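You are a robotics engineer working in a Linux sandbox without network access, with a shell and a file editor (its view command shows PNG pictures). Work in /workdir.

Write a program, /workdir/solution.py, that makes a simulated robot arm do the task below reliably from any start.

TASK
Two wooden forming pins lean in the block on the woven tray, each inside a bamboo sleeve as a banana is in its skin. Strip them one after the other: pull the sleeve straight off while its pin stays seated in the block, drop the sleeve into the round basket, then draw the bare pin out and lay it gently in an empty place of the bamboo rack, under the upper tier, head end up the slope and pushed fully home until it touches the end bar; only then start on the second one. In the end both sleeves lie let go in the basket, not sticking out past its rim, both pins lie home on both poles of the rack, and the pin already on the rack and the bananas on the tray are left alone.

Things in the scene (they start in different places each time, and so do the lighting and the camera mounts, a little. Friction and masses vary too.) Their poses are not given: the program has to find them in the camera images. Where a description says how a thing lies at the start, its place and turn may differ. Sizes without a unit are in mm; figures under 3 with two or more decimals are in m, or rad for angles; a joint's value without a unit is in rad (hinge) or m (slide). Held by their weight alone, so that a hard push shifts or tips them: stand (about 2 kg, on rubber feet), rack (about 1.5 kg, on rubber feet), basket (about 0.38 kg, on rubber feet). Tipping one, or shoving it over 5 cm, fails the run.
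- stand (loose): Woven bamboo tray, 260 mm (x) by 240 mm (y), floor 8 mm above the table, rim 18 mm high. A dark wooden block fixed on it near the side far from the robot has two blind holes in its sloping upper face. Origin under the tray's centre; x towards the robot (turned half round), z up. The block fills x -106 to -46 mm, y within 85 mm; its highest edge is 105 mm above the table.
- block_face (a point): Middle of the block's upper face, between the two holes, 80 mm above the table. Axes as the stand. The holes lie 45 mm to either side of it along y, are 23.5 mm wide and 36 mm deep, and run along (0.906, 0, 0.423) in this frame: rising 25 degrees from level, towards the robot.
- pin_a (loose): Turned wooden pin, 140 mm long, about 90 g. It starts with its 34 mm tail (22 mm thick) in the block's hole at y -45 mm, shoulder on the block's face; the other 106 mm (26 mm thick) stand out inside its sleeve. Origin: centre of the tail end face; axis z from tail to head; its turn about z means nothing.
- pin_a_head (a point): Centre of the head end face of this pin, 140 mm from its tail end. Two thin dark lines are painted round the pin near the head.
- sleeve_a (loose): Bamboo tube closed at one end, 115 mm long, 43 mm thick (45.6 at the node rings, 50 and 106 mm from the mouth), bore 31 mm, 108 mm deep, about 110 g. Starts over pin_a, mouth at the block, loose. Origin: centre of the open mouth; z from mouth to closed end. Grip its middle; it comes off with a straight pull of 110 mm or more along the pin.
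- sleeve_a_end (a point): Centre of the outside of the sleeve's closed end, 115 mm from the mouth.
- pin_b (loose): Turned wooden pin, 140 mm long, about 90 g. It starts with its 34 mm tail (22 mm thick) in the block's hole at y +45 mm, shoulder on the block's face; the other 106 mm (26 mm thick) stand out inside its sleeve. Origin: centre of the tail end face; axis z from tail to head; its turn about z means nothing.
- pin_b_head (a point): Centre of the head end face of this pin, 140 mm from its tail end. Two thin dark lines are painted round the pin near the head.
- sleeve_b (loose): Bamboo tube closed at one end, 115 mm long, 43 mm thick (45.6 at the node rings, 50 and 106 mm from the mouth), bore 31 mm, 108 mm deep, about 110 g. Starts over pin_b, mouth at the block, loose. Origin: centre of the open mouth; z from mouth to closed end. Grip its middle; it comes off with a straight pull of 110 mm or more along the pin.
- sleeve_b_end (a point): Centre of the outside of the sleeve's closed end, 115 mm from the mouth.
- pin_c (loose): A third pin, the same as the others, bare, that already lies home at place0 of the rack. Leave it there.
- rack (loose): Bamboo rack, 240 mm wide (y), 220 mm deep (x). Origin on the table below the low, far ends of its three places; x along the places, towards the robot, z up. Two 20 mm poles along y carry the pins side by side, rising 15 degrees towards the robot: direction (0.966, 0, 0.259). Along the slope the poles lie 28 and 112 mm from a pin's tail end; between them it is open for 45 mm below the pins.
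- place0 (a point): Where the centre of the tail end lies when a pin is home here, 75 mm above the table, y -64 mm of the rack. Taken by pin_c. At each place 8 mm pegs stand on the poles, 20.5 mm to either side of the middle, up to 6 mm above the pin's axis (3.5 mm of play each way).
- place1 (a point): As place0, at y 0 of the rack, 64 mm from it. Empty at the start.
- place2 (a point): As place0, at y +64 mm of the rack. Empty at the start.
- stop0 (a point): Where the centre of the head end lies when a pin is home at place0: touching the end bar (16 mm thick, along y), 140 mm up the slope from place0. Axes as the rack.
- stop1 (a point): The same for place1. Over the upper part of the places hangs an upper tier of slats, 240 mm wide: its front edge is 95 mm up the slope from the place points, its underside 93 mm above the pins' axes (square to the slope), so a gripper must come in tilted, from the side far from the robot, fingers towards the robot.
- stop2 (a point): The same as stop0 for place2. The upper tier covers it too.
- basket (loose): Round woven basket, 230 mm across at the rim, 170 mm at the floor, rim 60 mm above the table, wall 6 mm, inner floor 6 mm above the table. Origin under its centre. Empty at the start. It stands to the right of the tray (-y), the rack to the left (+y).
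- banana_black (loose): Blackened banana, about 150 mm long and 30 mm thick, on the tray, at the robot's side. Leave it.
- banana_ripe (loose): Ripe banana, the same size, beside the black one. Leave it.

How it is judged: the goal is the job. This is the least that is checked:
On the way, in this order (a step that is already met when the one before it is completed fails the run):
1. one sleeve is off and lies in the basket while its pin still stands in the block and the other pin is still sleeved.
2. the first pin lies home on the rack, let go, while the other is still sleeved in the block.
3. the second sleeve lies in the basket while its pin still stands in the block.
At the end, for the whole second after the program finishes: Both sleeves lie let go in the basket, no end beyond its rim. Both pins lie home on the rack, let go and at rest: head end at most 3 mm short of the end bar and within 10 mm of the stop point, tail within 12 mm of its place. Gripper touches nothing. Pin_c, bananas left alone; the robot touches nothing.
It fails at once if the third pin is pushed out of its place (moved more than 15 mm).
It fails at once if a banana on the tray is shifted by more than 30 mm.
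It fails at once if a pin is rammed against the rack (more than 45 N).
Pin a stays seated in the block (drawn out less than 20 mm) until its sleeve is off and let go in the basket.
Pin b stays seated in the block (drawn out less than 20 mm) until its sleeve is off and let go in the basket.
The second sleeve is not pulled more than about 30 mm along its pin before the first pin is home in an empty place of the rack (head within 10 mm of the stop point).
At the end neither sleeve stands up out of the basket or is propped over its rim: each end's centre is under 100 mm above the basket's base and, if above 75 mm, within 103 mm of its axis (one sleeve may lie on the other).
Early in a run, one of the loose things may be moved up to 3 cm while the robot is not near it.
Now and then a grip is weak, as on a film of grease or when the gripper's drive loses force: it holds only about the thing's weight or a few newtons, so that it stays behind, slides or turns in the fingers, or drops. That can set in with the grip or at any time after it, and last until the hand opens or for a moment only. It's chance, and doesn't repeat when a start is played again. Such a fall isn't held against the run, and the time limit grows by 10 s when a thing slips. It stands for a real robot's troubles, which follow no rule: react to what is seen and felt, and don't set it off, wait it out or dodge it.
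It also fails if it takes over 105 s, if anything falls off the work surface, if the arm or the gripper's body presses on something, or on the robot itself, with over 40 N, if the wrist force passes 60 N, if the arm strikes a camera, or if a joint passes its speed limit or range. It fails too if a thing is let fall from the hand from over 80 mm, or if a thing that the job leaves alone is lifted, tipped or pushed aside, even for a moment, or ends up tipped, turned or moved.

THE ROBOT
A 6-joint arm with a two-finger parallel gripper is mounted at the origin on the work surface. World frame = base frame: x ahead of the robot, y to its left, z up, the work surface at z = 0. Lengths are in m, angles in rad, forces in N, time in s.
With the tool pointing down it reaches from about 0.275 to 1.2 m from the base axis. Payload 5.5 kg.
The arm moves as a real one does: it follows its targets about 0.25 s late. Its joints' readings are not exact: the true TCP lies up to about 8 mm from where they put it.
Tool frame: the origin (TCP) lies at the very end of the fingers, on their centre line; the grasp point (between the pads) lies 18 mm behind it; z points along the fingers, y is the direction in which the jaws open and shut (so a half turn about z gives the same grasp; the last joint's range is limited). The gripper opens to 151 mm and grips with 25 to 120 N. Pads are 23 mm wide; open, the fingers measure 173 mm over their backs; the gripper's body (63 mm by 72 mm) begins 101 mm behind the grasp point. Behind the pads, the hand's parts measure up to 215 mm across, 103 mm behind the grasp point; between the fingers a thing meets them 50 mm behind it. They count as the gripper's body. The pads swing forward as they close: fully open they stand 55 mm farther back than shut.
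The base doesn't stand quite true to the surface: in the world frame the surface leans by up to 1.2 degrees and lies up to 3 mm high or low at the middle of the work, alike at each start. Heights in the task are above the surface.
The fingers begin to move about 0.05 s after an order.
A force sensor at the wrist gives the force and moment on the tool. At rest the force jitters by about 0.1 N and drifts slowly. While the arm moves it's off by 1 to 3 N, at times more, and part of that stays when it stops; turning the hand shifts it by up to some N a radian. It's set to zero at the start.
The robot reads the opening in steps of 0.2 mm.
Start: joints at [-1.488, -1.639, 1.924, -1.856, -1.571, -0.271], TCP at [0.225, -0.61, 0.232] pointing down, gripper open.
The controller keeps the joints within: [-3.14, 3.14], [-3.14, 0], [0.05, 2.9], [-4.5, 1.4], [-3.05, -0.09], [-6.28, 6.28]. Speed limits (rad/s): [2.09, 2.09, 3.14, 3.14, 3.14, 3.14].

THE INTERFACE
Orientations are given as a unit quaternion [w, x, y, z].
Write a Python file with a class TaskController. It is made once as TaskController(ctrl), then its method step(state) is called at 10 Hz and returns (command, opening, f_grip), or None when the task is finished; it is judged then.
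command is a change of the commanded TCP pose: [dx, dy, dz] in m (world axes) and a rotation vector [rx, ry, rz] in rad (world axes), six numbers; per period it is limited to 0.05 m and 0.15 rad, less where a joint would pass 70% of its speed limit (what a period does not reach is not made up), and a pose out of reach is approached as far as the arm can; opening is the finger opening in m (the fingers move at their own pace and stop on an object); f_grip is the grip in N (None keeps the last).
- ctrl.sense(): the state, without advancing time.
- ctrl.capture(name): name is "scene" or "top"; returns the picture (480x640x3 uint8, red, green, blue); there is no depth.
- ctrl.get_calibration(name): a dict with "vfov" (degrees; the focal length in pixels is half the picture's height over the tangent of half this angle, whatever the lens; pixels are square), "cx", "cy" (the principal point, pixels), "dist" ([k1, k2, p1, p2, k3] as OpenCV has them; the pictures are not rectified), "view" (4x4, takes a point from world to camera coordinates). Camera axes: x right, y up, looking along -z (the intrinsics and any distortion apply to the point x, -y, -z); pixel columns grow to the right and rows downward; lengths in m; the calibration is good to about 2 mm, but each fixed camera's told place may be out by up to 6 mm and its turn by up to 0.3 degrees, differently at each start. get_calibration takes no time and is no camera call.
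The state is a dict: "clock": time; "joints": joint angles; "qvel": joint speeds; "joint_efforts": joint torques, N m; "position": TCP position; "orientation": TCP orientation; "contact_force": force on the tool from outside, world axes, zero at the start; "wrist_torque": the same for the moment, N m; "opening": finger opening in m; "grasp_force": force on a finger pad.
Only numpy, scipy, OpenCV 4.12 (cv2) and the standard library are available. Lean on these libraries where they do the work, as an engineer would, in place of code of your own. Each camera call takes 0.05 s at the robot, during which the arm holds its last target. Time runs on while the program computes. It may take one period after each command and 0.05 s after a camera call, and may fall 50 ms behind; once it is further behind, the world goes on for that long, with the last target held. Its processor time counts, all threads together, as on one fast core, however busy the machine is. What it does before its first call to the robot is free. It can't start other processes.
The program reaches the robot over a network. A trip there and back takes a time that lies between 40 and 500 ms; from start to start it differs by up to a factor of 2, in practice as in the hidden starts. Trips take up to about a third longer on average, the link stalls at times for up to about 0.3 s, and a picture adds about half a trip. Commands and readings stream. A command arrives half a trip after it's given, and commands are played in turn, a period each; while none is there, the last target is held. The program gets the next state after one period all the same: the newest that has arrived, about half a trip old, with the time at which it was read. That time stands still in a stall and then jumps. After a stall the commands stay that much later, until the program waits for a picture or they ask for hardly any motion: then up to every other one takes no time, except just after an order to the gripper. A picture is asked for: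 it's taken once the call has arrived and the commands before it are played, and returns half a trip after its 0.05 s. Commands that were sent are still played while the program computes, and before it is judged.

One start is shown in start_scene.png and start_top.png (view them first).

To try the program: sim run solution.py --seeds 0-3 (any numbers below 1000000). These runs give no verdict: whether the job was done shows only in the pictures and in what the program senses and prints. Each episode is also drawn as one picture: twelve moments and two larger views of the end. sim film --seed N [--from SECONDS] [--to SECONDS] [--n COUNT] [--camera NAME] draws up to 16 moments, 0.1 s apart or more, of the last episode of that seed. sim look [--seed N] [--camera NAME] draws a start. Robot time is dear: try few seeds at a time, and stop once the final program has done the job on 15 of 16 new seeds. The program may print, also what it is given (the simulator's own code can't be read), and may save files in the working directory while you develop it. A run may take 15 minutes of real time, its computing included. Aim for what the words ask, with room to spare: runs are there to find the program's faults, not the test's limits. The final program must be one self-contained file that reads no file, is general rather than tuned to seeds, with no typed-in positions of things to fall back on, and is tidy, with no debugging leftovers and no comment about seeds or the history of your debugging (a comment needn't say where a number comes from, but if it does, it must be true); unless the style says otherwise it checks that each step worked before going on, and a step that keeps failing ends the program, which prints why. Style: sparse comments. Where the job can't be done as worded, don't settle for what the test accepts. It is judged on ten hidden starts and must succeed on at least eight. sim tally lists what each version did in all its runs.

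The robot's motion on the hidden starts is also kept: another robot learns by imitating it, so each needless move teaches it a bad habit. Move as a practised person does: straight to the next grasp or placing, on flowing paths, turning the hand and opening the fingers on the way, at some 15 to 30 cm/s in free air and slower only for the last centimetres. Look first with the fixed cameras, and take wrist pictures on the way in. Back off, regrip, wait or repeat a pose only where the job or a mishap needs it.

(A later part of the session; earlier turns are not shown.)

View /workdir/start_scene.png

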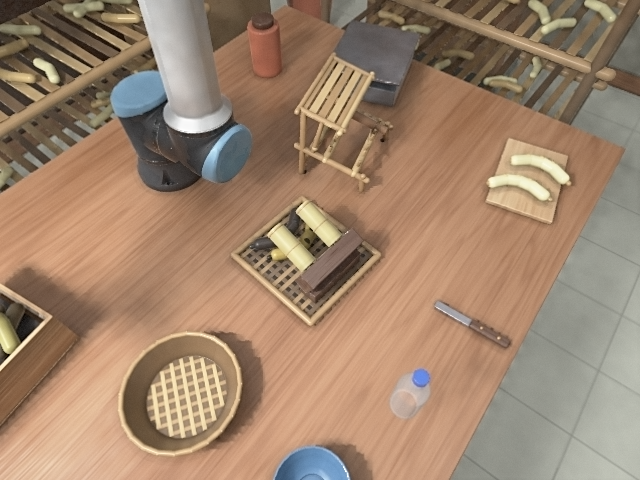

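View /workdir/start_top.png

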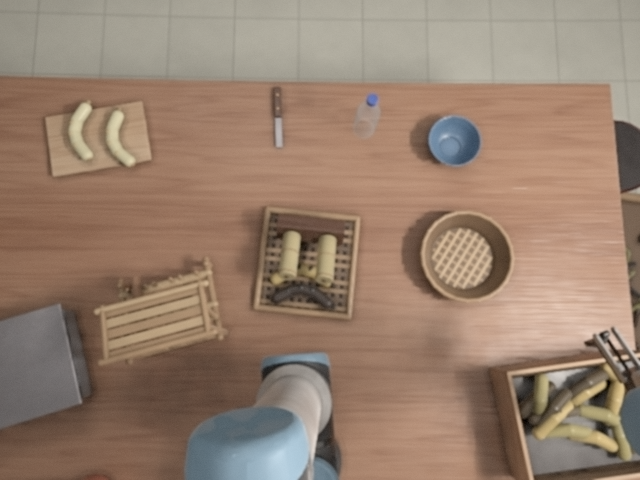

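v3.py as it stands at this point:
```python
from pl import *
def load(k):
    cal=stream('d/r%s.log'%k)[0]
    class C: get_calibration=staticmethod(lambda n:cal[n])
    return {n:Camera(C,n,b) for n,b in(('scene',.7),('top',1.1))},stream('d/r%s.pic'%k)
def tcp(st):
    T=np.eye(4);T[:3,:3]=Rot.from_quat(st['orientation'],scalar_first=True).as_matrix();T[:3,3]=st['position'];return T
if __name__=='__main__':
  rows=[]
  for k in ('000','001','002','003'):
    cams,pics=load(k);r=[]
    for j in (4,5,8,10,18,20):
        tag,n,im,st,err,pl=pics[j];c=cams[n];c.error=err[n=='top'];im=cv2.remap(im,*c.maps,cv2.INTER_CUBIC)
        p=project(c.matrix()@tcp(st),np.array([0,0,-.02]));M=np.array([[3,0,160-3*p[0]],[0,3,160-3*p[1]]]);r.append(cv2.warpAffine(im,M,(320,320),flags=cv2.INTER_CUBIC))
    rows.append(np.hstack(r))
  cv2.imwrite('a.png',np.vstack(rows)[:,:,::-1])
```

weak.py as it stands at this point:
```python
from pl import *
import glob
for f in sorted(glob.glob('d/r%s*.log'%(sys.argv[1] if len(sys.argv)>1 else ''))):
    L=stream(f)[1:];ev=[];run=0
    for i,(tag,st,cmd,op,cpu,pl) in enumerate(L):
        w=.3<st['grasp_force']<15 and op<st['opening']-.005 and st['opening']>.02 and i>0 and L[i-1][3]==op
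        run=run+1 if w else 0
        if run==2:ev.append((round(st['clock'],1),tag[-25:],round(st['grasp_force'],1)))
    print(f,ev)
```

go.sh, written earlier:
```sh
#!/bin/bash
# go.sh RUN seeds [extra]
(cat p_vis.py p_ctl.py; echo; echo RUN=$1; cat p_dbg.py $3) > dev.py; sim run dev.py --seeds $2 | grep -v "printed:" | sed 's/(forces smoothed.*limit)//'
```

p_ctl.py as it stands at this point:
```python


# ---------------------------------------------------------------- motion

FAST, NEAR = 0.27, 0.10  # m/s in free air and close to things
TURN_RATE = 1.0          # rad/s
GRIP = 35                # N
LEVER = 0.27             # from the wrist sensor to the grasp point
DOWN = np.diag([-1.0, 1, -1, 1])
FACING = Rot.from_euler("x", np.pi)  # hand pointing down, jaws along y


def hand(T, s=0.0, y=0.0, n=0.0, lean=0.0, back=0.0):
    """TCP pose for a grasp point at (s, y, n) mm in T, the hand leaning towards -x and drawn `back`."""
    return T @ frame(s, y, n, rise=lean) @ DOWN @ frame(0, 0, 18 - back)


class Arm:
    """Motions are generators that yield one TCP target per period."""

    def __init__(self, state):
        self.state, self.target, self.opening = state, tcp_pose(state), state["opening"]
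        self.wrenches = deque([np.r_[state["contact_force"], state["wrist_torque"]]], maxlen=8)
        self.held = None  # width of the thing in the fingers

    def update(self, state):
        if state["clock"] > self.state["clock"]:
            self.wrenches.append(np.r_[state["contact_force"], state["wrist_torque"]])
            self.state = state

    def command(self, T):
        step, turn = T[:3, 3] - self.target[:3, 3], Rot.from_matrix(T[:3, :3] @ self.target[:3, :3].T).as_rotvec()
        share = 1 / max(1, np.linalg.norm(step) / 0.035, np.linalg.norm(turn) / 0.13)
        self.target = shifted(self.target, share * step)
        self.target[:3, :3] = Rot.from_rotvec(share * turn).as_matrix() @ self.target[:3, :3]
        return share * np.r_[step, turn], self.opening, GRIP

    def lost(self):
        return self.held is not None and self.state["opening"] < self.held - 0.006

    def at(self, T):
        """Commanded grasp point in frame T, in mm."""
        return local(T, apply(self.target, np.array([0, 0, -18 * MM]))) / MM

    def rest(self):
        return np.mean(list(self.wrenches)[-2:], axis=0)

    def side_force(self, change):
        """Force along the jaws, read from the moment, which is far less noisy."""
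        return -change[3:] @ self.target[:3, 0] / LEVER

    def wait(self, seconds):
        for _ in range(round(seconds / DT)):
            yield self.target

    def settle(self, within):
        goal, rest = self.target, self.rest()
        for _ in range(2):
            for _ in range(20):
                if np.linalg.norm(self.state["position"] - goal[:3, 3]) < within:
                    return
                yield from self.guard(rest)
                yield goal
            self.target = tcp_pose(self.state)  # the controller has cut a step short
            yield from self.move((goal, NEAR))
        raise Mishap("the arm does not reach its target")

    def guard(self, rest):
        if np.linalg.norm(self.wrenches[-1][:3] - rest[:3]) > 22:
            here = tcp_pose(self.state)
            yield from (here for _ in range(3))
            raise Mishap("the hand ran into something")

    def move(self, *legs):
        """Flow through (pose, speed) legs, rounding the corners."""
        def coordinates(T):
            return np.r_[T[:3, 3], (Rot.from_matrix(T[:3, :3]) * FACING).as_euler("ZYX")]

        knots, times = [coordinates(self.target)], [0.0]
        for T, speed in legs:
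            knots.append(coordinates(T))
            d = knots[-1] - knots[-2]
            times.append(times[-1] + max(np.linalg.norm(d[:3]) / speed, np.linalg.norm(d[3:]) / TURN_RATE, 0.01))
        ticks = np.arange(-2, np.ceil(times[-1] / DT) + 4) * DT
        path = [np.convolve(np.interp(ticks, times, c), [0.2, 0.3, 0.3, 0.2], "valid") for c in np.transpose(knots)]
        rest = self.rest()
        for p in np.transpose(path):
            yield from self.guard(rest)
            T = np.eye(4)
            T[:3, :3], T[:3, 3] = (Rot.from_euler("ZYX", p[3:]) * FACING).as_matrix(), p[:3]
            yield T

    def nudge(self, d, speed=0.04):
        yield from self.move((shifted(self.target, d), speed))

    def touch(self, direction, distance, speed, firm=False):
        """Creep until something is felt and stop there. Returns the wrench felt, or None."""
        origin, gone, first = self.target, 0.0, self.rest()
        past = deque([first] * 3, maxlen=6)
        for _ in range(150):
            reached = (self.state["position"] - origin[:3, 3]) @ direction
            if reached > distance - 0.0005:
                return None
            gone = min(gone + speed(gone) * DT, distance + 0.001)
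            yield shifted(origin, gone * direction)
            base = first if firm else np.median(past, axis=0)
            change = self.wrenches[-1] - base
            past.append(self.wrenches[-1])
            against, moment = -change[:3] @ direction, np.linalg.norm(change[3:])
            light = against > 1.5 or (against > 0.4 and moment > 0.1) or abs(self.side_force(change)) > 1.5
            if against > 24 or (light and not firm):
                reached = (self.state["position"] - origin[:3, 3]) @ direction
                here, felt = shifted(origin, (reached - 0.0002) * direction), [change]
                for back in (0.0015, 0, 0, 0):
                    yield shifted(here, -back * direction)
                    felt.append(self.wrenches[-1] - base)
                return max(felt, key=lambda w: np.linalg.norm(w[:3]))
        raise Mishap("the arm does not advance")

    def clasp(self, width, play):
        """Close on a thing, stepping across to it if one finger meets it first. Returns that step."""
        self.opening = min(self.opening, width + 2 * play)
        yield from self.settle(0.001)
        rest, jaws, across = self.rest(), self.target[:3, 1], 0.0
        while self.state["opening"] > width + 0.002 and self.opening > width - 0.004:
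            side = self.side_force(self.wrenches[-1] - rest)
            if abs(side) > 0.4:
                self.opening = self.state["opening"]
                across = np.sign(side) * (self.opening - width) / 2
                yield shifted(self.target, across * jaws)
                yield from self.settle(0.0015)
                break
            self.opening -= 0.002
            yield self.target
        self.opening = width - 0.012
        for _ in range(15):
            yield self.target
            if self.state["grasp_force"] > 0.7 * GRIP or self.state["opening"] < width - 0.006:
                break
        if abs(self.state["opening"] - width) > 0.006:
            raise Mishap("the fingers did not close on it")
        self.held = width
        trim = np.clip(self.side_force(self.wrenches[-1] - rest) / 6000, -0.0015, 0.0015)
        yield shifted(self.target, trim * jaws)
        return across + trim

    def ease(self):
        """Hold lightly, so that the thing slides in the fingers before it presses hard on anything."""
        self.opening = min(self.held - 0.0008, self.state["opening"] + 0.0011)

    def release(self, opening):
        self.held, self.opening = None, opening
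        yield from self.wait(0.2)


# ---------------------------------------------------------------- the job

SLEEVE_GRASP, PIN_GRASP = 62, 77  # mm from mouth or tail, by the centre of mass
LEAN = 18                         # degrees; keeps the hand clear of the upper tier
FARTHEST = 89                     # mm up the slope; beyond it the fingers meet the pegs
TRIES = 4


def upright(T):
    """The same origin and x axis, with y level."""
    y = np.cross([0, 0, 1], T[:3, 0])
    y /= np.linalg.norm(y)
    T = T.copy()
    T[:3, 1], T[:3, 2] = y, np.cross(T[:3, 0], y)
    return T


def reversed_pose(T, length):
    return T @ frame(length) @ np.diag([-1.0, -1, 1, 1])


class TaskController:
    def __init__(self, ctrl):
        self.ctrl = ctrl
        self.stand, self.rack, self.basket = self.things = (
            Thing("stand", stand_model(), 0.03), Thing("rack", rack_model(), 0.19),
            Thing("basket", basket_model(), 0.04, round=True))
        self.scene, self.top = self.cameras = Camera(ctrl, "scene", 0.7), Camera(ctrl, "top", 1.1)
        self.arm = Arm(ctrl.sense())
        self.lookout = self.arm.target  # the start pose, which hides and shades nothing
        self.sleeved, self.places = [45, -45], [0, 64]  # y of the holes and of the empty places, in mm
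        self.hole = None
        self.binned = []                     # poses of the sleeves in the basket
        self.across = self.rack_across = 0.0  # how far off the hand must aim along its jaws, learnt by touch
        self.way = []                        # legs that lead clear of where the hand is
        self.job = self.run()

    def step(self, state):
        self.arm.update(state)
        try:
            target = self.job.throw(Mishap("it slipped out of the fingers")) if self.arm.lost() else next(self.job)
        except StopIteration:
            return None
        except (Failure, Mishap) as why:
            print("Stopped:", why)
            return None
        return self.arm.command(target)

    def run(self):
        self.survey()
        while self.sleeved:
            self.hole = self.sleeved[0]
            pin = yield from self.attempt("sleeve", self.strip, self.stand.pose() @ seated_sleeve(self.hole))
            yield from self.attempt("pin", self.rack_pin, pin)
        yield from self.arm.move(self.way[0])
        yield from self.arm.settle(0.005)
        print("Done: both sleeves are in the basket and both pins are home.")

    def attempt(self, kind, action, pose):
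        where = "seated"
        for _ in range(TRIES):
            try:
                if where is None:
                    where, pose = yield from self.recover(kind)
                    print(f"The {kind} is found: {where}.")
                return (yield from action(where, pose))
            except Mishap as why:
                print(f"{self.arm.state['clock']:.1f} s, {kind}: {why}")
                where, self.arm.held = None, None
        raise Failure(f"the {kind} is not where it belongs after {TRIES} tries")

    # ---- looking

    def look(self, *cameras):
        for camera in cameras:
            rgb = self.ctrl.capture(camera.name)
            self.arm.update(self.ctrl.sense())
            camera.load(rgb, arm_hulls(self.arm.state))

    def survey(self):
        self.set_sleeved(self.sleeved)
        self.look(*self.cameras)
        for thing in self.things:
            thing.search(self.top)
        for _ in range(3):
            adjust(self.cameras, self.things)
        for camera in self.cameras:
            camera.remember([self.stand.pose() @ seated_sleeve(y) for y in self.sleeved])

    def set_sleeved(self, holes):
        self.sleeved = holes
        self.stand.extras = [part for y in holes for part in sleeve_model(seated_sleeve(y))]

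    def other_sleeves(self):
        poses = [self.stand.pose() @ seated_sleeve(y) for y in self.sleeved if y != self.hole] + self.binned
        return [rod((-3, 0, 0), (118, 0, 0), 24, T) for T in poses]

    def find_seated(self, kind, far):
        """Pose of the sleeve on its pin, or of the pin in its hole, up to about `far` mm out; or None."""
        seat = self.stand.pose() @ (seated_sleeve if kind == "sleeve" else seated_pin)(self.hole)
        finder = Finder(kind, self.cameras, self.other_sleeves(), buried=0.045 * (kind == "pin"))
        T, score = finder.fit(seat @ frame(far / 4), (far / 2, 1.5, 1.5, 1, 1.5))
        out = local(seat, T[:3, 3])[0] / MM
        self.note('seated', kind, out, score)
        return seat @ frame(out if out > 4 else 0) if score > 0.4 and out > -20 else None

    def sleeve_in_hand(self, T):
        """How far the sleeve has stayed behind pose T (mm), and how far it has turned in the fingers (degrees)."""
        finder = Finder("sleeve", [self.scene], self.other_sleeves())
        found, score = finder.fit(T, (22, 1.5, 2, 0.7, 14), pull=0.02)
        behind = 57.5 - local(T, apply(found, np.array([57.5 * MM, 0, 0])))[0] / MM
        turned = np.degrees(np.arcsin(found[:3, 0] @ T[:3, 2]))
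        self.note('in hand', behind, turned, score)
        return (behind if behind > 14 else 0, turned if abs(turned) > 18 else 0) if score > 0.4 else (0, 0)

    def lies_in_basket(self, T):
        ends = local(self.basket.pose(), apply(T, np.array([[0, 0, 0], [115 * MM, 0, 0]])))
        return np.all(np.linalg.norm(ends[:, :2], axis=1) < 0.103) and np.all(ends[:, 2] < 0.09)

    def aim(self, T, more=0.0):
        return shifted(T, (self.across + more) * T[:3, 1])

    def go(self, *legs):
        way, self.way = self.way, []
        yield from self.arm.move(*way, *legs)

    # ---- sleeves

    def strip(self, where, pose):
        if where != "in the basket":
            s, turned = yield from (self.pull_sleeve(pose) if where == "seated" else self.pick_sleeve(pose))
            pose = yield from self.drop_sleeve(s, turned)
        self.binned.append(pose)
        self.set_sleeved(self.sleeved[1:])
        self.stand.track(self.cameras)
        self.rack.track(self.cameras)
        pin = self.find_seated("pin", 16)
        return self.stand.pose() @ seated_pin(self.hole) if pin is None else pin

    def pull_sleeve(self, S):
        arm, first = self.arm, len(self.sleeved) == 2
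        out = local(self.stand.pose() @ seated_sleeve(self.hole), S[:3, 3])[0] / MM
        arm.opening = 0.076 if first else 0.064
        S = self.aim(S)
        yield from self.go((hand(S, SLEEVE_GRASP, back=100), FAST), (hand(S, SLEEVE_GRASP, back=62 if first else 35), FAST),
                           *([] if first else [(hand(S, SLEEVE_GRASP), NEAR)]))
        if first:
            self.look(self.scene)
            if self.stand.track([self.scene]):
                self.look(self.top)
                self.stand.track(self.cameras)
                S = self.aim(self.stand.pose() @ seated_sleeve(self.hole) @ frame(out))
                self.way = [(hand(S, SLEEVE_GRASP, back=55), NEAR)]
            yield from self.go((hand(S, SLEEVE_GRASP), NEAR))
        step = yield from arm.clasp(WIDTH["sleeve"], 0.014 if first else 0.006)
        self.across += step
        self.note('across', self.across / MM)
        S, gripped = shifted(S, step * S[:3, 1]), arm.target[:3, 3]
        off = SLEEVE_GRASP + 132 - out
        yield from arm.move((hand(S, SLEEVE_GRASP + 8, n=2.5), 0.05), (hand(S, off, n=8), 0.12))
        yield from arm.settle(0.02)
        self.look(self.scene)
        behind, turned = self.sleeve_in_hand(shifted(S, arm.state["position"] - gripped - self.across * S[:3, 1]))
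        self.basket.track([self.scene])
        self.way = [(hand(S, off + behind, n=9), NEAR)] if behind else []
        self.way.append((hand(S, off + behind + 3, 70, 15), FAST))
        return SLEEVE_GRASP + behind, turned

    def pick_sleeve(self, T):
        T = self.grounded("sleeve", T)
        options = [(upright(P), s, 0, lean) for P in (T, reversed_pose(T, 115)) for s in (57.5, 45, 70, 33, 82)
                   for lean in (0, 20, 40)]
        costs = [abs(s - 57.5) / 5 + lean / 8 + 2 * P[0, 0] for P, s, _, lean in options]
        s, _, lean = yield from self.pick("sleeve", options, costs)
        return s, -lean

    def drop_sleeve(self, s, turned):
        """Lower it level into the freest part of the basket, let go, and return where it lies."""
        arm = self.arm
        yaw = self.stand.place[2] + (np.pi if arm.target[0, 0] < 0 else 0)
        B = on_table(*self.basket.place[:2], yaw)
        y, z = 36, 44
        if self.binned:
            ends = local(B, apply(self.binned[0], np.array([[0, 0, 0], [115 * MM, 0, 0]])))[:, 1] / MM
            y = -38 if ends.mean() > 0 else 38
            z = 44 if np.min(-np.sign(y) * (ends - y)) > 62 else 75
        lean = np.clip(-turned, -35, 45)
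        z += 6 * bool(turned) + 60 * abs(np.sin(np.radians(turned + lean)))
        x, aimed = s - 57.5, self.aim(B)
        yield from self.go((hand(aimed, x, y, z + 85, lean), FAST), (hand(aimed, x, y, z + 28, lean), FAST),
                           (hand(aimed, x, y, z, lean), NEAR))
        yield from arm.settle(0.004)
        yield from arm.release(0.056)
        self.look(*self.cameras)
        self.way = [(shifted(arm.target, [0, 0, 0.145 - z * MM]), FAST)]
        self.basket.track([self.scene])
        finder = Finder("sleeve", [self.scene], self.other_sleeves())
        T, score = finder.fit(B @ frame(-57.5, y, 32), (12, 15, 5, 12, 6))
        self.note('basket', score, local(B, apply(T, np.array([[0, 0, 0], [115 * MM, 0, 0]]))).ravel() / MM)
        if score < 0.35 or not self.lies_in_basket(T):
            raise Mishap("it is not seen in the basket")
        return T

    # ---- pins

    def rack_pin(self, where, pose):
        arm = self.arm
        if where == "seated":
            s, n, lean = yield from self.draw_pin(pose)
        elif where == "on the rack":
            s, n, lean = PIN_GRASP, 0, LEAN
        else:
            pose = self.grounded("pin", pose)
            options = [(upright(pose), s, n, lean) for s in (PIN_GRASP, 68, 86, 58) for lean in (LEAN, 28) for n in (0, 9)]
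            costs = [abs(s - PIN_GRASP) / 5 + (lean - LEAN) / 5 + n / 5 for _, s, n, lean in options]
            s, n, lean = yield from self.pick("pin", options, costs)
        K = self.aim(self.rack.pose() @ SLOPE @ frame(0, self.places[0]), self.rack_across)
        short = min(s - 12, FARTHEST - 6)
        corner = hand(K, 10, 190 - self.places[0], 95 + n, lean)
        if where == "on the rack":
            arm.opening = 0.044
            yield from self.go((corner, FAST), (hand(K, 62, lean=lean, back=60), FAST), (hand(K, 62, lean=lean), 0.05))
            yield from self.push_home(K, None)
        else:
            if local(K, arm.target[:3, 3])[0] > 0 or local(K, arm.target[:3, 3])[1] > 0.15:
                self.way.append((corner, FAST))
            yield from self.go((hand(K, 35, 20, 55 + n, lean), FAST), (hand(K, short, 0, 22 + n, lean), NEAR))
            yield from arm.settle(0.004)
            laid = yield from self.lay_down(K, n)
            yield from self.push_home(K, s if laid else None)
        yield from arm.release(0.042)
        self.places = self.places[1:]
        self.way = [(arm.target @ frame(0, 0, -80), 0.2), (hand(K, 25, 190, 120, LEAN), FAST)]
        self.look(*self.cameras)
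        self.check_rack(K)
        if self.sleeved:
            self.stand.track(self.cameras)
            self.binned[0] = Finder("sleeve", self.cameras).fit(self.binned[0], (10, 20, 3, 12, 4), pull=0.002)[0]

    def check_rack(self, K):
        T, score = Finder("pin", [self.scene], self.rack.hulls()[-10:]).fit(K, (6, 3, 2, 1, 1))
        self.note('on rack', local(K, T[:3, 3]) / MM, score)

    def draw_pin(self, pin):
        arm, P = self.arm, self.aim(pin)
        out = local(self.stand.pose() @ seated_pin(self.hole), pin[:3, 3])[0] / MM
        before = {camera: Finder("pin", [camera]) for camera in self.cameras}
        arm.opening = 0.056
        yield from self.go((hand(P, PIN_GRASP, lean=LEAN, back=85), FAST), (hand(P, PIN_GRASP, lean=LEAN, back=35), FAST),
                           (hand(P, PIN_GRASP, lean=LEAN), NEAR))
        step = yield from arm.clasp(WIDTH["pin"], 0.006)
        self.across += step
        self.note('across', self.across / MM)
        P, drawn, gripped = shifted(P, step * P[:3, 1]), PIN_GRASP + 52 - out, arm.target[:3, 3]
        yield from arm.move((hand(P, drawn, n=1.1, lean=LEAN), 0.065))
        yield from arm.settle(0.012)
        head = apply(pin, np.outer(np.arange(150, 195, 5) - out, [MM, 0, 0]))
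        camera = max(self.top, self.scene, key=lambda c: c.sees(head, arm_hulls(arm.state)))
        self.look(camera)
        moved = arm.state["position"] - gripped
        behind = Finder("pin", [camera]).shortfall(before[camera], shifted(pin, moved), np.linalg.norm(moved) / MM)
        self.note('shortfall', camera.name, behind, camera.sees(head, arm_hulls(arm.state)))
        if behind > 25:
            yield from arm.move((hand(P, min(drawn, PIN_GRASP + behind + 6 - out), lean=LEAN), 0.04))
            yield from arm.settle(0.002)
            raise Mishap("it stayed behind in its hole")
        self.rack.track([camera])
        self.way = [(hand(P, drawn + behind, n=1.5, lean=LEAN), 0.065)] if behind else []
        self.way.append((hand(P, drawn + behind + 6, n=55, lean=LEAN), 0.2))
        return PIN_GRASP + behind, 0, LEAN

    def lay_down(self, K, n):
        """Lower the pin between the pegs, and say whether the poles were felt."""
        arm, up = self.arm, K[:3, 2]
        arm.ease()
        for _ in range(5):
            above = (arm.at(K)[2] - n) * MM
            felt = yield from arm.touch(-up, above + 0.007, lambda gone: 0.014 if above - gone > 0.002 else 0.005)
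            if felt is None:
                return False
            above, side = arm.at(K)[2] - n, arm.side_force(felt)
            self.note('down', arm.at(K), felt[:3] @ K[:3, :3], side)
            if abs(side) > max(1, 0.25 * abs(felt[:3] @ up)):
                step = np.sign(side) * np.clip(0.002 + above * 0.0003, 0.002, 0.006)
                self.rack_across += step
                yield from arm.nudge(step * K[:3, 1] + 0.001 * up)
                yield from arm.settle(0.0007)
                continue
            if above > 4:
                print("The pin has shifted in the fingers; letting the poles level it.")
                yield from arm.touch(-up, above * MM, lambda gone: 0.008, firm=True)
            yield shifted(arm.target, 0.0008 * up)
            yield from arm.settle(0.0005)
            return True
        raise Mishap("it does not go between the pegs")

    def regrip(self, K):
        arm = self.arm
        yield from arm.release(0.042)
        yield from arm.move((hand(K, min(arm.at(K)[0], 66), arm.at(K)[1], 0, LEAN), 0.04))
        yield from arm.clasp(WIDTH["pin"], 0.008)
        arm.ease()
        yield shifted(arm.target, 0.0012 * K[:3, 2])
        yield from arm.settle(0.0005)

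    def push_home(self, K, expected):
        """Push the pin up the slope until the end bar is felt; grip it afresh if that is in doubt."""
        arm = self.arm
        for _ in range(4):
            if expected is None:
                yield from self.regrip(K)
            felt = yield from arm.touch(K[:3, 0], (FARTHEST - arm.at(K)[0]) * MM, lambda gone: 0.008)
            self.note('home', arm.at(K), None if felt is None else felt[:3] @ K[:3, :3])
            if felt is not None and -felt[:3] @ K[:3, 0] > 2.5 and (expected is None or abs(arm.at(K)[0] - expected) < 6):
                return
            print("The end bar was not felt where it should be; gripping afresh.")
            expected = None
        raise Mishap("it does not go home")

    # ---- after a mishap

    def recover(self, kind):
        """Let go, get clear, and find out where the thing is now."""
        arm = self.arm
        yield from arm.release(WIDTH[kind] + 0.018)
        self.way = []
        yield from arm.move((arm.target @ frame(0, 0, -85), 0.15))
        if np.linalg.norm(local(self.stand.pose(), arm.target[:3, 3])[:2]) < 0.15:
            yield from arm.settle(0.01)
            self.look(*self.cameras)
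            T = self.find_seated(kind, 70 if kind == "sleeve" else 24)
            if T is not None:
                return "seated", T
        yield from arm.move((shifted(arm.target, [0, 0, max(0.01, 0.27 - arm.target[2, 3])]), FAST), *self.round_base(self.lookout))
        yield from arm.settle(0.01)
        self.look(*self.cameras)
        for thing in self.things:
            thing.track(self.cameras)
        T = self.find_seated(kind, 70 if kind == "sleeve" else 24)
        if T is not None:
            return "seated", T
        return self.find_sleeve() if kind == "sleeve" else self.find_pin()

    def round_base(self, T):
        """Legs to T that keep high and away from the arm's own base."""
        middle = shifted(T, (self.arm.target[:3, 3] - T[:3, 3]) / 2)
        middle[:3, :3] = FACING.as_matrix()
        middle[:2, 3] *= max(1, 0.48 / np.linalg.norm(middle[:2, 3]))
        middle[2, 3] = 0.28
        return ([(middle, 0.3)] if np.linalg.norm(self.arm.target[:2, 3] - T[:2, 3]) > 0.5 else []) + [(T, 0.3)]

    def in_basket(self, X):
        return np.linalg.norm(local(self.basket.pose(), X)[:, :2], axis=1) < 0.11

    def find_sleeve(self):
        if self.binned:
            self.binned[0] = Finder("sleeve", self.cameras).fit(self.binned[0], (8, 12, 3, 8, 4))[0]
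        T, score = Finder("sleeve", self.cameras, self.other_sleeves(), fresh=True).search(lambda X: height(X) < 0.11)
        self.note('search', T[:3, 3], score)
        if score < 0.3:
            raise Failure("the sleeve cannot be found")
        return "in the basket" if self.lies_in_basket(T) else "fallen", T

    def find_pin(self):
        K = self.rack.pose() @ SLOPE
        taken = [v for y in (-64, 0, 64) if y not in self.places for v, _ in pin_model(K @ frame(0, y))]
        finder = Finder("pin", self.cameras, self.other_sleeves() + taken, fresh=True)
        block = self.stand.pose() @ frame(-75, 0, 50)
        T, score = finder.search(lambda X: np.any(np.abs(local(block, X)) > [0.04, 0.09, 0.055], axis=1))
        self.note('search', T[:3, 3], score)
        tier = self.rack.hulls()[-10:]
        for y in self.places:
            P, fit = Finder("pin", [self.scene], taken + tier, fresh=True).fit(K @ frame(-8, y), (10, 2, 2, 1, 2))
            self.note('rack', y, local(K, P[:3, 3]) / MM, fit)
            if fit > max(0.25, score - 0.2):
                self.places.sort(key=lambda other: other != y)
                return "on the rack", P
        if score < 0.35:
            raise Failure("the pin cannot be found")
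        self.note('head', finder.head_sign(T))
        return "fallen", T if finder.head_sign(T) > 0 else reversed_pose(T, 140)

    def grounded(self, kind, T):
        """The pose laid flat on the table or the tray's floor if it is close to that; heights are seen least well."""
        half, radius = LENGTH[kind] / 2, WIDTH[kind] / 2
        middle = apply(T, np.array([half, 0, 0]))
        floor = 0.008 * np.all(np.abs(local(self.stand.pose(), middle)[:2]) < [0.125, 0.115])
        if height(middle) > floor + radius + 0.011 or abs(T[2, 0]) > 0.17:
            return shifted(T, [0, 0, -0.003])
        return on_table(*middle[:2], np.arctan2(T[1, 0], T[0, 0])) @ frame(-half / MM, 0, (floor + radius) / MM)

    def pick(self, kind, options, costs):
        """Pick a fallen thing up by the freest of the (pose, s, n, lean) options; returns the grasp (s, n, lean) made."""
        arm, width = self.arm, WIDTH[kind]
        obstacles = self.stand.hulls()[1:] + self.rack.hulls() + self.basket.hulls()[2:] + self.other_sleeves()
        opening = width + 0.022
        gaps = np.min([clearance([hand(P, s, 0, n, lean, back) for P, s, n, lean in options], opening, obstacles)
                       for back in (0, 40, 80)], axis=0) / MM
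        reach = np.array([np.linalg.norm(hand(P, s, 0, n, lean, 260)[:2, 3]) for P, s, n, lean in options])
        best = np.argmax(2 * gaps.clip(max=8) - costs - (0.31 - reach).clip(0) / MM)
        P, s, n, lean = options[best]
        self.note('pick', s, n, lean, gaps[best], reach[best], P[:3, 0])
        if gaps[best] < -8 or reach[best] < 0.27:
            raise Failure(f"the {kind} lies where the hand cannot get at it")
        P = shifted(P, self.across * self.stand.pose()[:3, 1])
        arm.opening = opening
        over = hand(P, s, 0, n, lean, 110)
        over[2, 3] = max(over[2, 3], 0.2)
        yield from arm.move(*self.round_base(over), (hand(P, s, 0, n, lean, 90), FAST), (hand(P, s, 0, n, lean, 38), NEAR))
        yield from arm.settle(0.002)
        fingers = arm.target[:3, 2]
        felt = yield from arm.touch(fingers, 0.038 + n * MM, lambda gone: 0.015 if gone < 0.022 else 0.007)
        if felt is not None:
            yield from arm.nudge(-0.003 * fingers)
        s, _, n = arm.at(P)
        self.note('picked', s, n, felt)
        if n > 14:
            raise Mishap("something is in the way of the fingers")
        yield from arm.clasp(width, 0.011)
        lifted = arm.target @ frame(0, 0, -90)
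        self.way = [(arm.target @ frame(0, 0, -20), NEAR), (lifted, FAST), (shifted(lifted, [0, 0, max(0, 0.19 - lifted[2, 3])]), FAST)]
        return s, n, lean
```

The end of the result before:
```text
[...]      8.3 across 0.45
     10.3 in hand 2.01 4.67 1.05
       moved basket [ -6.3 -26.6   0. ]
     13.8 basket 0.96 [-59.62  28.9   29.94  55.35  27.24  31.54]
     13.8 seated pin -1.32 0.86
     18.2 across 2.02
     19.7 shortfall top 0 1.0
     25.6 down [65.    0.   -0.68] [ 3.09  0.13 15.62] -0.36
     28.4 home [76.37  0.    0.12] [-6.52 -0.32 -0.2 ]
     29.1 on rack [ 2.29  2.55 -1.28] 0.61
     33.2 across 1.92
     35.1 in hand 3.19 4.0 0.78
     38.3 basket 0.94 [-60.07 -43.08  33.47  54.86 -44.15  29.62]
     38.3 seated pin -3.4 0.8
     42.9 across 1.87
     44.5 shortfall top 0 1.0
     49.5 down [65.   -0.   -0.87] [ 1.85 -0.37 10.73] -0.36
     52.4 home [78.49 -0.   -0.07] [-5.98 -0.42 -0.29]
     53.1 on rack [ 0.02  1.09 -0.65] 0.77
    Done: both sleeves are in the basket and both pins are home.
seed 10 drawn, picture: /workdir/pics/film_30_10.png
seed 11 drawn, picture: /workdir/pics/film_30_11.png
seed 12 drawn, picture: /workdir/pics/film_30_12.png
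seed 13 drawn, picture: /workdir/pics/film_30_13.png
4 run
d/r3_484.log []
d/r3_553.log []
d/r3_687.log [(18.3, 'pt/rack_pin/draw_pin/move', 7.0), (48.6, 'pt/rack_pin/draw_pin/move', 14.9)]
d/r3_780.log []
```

```bash
cd /workdir; cat > v8.py <<'E'
from v3 import *
import glob
tiles=[]
for f in sorted(glob.glob('d/r%s_*.pic'%sys.argv[1])):
    k=f[3:-4];cams,pics=load(k);tag,n,im,st,err,pl=[p for p in pics if p[1]=='scene'][-1];c=cams[n];c.error=err[0];im=cv2.remap(im,*c.maps,cv2.INTER_CUBIC)
    K=on_table(*pl[1])@SLOPE;p=project(c.matrix()@K,np.array([.07,.02,0]));M=np.array([[6,0,240-6*p[0]],[0,6,190-6*p[1]]])
    z=cv2.warpAffine(im,M,(480,380),flags=cv2.INTER_CUBIC);z=np.clip(z*(150/z.mean()),0,255).astype(np.uint8)
    for y in(-64,0,64):
        for v in(rod((0,y,0),(.01,y,0),11,K),rod((140,y,0),(140.01,y,0),13,K)):
            for a in project(c.matrix(),v[:12])*6+M[:,2]:cv2.circle(z,(int(a[0]),int(a[1])),1,(0,0,255),-1)
    p=project(c.matrix()@on_table(*pl[2]),np.array([0,0,.03]));b=cv2.warpAffine(im,np.array([[1,0,65-p[0]],[0,1,65-p[1]]]),(130,130));z[-130:,:130]=b
    cv2.putText(z,k,(3,14),0,.5,(255,255,255));tiles.append(z)
while len(tiles)%4:tiles.append(tiles[0]*0)
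cv2.imwrite('a.png',np.vstack([np.hstack(tiles[i:i+4]) for i in range(0,len(tiles),4)])[:,:,::-1])
E
python3 v8.py 3
```

View /workdir/a.png

View /workdir/pics/film_30_10.png

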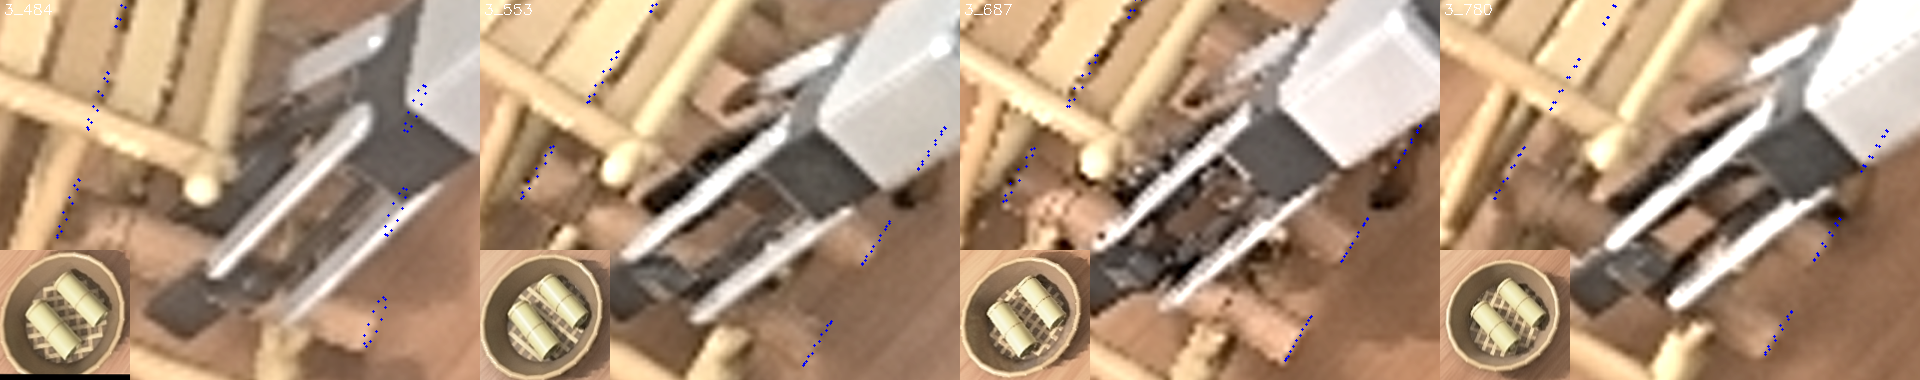

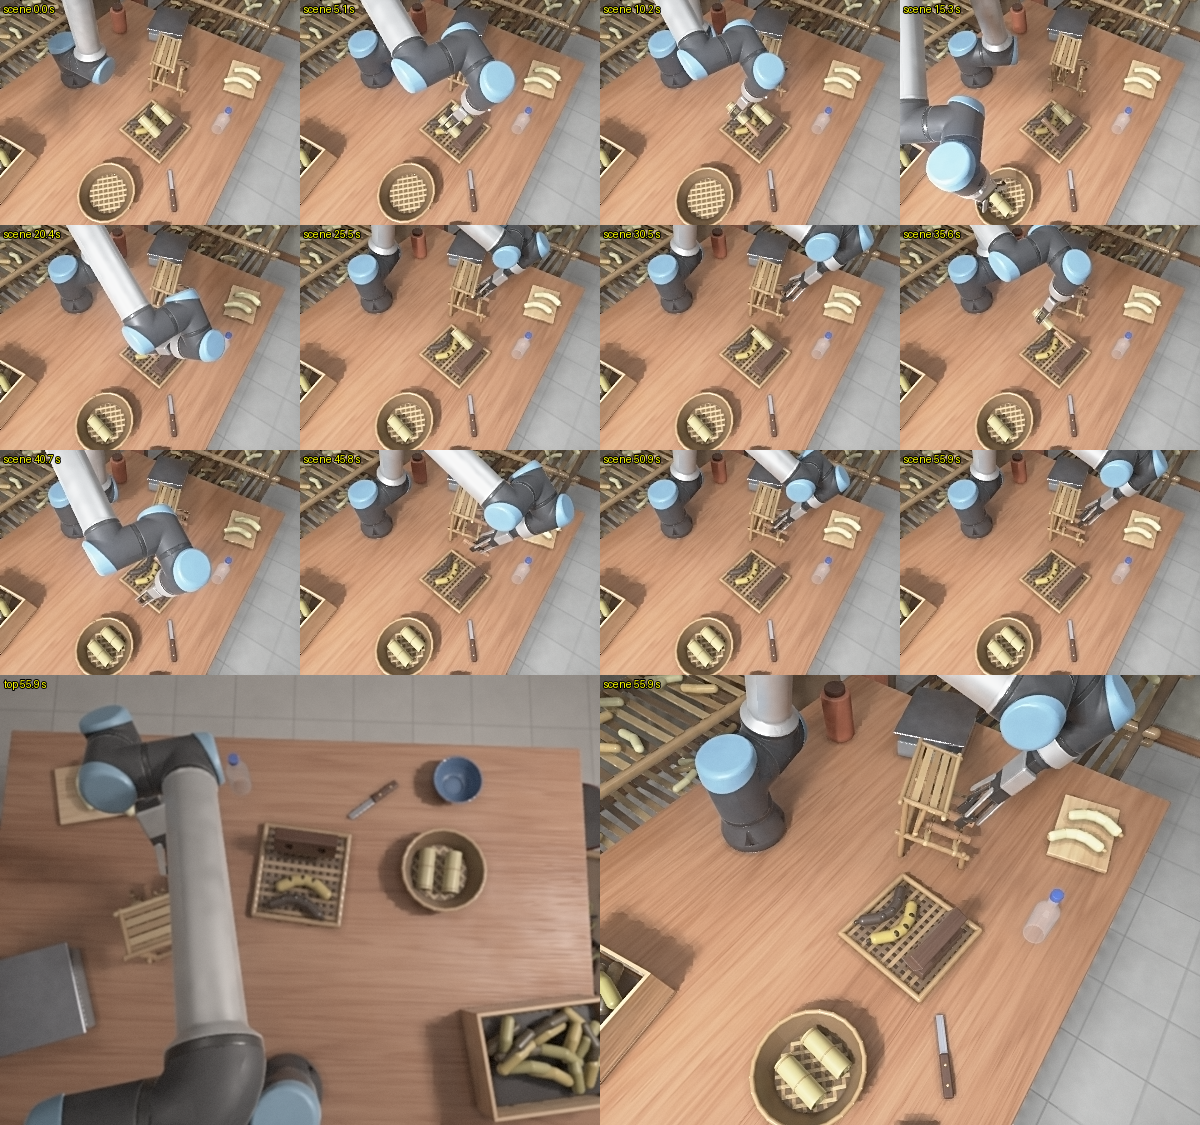

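```bash
cd /workdir; python3 - <<'E'
s=open('p_ctl.py').read()
def rep(a,b):
    global s
    assert s.count(a)==1,a
    s=s.replace(a,b)
def cut(a,b,new):
    global s
    i=s.index(a);j=s.index(b,i);s=s[:i]+new+s[j:]
cut("    def rack_pin","    def draw_pin",'''    def rack_pin(self, where, pose):
        arm = self.arm
        if where == "on the rack":
            K = self.place()
            arm.opening = 0.042
            yield from self.go(*self.over(self.doorway(K)), (hand(K, 62, lean=LEAN, back=60), FAST), (hand(K, 62, lean=LEAN), 0.05))
            yield from self.push_home(K, None)
            sure = True
        else:
            s, n, lean = yield from (self.draw_pin(pose) if where == "seated" else self.pick_pin(pose))
            K = self.place()
            door = self.doorway(K, n, lean)
            yield from self.go(*([(door, FAST)] if where == "seated" else self.over(door)),
                               (hand(K, 35, 20, 55 + n, lean), FAST),
                               (hand(K, min(s - 12, FARTHEST - 6), 0, 22 + n, lean), NEAR))
            yield from arm.settle(0.004)
            laid = yield from self.lay_down(K, n)
            sure = yield from self.push_home(K, s if laid else None)
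        yield from arm.release(0.042)
        self.way = [(arm.target @ frame(0, 0, -80), 0.2), (self.doorway(K, 25), FAST)]
        if self.sleeved or not sure:
            self.look(*self.cameras)
        if not sure and Finder("pin", [self.scene], self.tier()).fit(K, (4, 3, 2, 1, 1))[1] < 0.15:
            raise Mishap("it is not seen in its place")
        self.places = self.places[1:]
        if self.sleeved:
            self.stand.track(self.cameras)
            self.binned[0] = Finder("sleeve", self.cameras).fit(self.binned[0], (10, 20, 3, 12, 4), pull=0.002)[0]

    def place(self):
        return self.aim(self.rack.pose() @ SLOPE @ frame(0, self.places[0]), self.rack_across)

    def doorway(self, K, n=0, lean=LEAN):
        """A pose off the rack's front corner, from which the places are reached without passing under the tier."""
        return hand(K, 10, 190 - self.places[0], 95 + n, lean)

    def tier(self):
        return self.rack.hulls()[-10:]

    def pick_pin(self, T):
        T = upright(self.grounded("pin", T))
        options = [(T, s, n, lean) for s in (PIN_GRASP, 68, 86, 58) for lean in (LEAN, 28) for n in (0, 9)]
        costs = [abs(s - PIN_GRASP) / 5 + (lean - LEAN) / 5 + n / 5 for _, s, n, lean in options]
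        return (yield from self.pick("pin", options, costs))

''')
rep('''grip it afresh if that is in doubt."""''','''grip it afresh if that is in doubt.

        Says whether it was felt at the `expected` point of the hand's way.
        """''')
rep('''- expected) < 6):
                return
''','''- expected) < 6):
                return expected is not None
''')
rep("        tier = self.rack.hulls()[-10:]\n","");rep("taken + tier","taken + self.tier()")
cut("    def round_base","    def find_sleeve",'''    def over(self, T):
        """Legs to T that stay above everything on the table and away from the arm's own base."""
        start, end = (shifted(P, [0, 0, max(0, HIGH - P[2, 3])]) for P in (self.way[-1][0] if self.way else self.arm.target, T))
        middle = shifted(np.diag([1.0, -1, -1, 1]), (start[:3, 3] + end[:3, 3]) / 2)
        middle[:2, 3] *= max(1, 0.48 / np.linalg.norm(middle[:2, 3]))
        far = np.linalg.norm(start[:2, 3] - end[:2, 3]) > 0.5
        return [(P, 0.3) for P in ([start, middle, end, T] if far else [start, end, T])]

''')
rep("yield from arm.move((shifted(arm.target, [0, 0, max(0.01, 0.27 - arm.target[2, 3])]), FAST), *self.round_base(self.lookout))","yield from arm.move(*self.over(self.lookout))")
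rep('''        over = hand(P, s, 0, n, lean, 110)
        over[2, 3] = max(over[2, 3], 0.2)
        yield from arm.move(*self.round_base(over), (hand(P, s, 0, n, lean, 90), FAST), (hand(P, s, 0, n, lean, 38), NEAR))''','''        yield from arm.move(*self.over(hand(P, s, 0, n, lean, 90)), (hand(P, s, 0, n, lean, 38), NEAR))''')
rep('''        lifted = arm.target @ frame(0, 0, -90)
        self.way = [(arm.target @ frame(0, 0, -20), NEAR), (lifted, FAST), (shifted(lifted, [0, 0, max(0, 0.19 - lifted[2, 3])]), FAST)]
''','''        self.way = [(arm.target @ frame(0, 0, -20), NEAR), (arm.target @ frame(0, 0, -90), FAST)]
''')
rep('''        return s, -lean
''','''        lifted = self.way[-1][0]
        self.way.append((shifted(lifted, [0, 0, max(0, 0.21 - lifted[2, 3])]), FAST))
        return s, -lean
''')
rep("TRIES = 4\n","HIGH = 0.27                       # m; clears the rack\nTRIES = 4\n")
rep("(far / 2, 1.5, 1.5, 1, 1.5))","(far / 2, 1.5, 2, 1, 2.5))")
open('p_ctl.py','w').write(s)
E
cat > x_fault.py <<'E'

PLAN=eval(open('/workdir/plan.txt').read())
_B2=TaskController
class TaskController(_B2):
    def __init__(s,ctrl):
        super().__init__(ctrl)
        import os
        for i in range(99):
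            try: os.close(os.open('/workdir/d/lock%d_%d'%(RUN,i),os.O_CREAT|os.O_EXCL));break
            except FileExistsError:pass
        s.plan=[list(p) for p in PLAN[i%len(PLAN)]];s.force=None;print(s.plan)
    def survey(s):
        super().survey()
        for p in s.plan:
            if p[0]=='rack_across':s.rack_across=p[1]
            if p[0]=='across':s.across=p[1]
            if p[0]=='move':getattr(s,p[1]).place+=p[2]
    def step(s,st):
        r=super().step(st);w=s.where()
        if r is None:return r
        for p in s.plan:
            if p[0] in('drop','loose') and p[1]==s.hole and p[2] in w and s.arm.held:
                p[3]-=1
                if p[3]==0:print('  INJECT',p,round(st['clock'],1));s.force=[s.arm.held+(.012 if p[0]=='drop' else .0003),4 if p[0]=='drop' else p[4]]
        if s.force and s.force[1]>0 and s.arm.held:
            s.force[1]-=1;return r[0],s.force[0],r[2]
        s.force=None
        return r
E
cat > plan.txt <<'E'
[[('drop',45,'drop_sleeve',2),('rack_across',.006)],
 [('drop',45,'rack_pin/go',11),('move','stand',[.02,-.02,.03])],
 [('loose',45,'pull_sleeve/move',1,30),('drop',-45,'lay_down',2),('move','rack',[-.02,.02,-.04])],
 [('drop',-45,'drop_sleeve',6),('rack_across',-.009),('across',.008)]]
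E
./go.sh 4 14-17 x_fault.py; python3 weak.py 4; python3 v8.py 4
```

```text
seed 14: ran (51.48 s, 4.19 s of it while the program computed)
  peaks : {'wrist_N': 6.04, 'joint_speed': 0.46}
    /workdir/d/r4_944
    [['drop', 45, 'rack_pin/go', 11], ['move', 'stand', [0.02, -0.02, 0.03]]]
       moved stand [-19.7  20.3 -29.2]
     9.2 across 3.11
     11.0 in hand 4.37 3.85 0.69
       moved basket [20.7 -5.1  0. ]
     14.3 basket 1.03 [-62.68  25.77  30.32  52.21  29.28  33.8 ]
     14.3 seated pin -1.06 0.84
     18.5 across 3.59
     19.9 shortfall top 0 1.0
      INJECT ['drop', 45, 'rack_pin/go', 0] 21.0
    21.7 s, pin: it slipped out of the fingers
     27.5 seated pin -4.45 -0.25
     27.5 search [0.61 0.08 0.15] 0.46
     27.5 rack 0 [-7.62  0.61 -1.16] -0.01
     27.5 rack 64 [-8.04 63.97 -0.06] 0.0
     27.5 head 0.01
    The pin is found: fallen.
     27.5 pick 58 9 18 -5.65 0.76 [ 0.68  0.29 -0.67]
     39.3 picked 56.67 13.09 [ 0.16  2.21  4.83  0.42  0.75 -0.38]
    41.2 s, pin: the fingers did not close on it
     43.1 seated pin -4.19 -0.2
     48.9 seated pin -4.79 -0.25
     48.9 search [0.61 0.08 0.07] 0.4
     48.9 rack 0 [-7.63  0.72 -1.18] -0.01
     48.9 rack 64 [-8.04 63.97 -0.06] 0.0
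     48.9 head 0.6
    The pin is found: fallen.
     48.9 pick 77 0 18 -18.85 0.71 [ 0.84  0.34 -0.41]
    Stopped: the pin lies where the hand cannot get at it
seed 15: ran (19.37 s, 2.61 s of it while the program computed)
  peaks : {'wrist_N': 3.12, 'joint_speed': 0.33}
    /workdir/d/r4_779
    [['drop', 45, 'drop_sleeve', 2], ['rack_across', 0.006]]
     8.8 across 0.22
     11.2 in hand 9.68 6.66 0.89
       moved basket [18.6 17.2  0. ]
      INJECT ['drop', 45, 'drop_sleeve', 0] 11.4
    12.2 s, sleeve: it slipped out of the fingers
     16.9 seated sleeve 24.48 -0.72
     16.9 search [0.19 0.15 0.02] 0.25
    Stopped: the sleeve cannot be found
seed 16: ran (44.87 s, 3.11 s of it while the program computed)
  peaks : {'wrist_N': 11.09, 'joint_speed': 0.32}
    /workdir/d/r4_479
    [['drop', -45, 'drop_sleeve', 6], ['rack_across', -0.009], ['across', 0.008]]
     8.3 across 2.94
     10.2 in hand 5.74 3.17 1.0
       moved basket [ -6.3 -18.3   0. ]
     13.5 basket 0.74 [-62.6   36.18  37.4   51.71  31.71  25.66]
     13.5 seated pin -4.04 0.9
     18.0 across 2.47
     19.5 shortfall top 0 0.67
     24.0 down [65.   0.  12.5] [ 1.86  4.5  11.39] 6.32
     27.1 down [65.    5.75 -1.32] [ 1.42 -0.23 11.66] -0.46
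     29.9 home [77.28  5.75 -0.52] [-7.54 -0.18 -0.14]
     34.8 across 2.36
     36.8 in hand 6.81 7.83 0.95
      INJECT ['drop', -45, 'drop_sleeve', 0] 37.4
    38.3 s, sleeve: it slipped out of the fingers
     42.2 seated sleeve 32.26 -0.74
     42.2 search [ 0.11 -0.63  0.02] 0.03
    Stopped: the sleeve cannot be found
seed 17: ran (67.85 s, 2.41 s of it while the program computed)
  peaks : {'wrist_N': 29.19, 'joint_speed': 0.28}
    /workdir/d/r4_301
    [['loose', 45, 'pull_sleeve/move', 1, 30], ['drop', -45, 'lay_down', 2], ['move', 'rack', [-0.02, 0.02, -0.04]]]
     8.7 across 2.36
      INJECT ['loose', 45, 'pull_sleeve/move', 0, 30] 8.7
     10.8 in hand 4.23 -9.02 0.3
       moved basket [  0.7 -16.9   0. ]
     13.9 basket 0.37 [-52.2   55.1   30.33  62.73  52.41  33.29]
       moved rack [ 20.  -20.   40.1]
     13.9 seated pin -9.0 0.64
     18.6 across 2.66
     20.1 shortfall top 0 1.0
     26.0 down [65.    0.   -1.13] [ 1.75 -0.75 10.44] -1.31
     28.6 home [75.81  0.   -0.33] [-7.59 -0.65 -0.67]
     33.5 across 2.73
     35.3 in hand 3.7 -16.83 0.6
     38.5 basket 0.36 [-73.82 -13.66  31.83  40.97 -19.59  35.53]
     38.5 seated pin -9.9 0.77
     43.0 across 2.77
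     44.6 shortfall top 0 1.0
      INJECT ['drop', -45, 'lay_down', 0] 47.1
     48.1 down [65.   -0.   21.51] [0.37 3.18 3.51] 4.65
     51.8 down [65.    6.   22.53] [ 1.5  -1.21  5.48] -1.3
    The pin has shifted in the fingers; letting the poles level it.
     56.0 home [64.97  6.    8.04] [4.4  0.2  5.24]
    The end bar was not felt where it should be; gripping afresh.
     64.6 home [85.16  4.6   1.2 ] [-6.49 -0.38 -0.7 ]
    Done: both sleeves are in the basket and both pins are home.
seed 14 drawn, picture: /workdir/pics/film_34_14.png
seed 15 drawn, picture: /workdir/pics/film_34_15.png
seed 16 drawn, picture: /workdir/pics/film_34_16.png
seed 17 drawn, picture: /workdir/pics/film_34_17.png
4 run
d/r4_301.log [(9.1, 'pt/strip/pull_sleeve/move', 8.3)]
d/r4_479.log []
d/r4_779.log []
d/r4_944.log []
```

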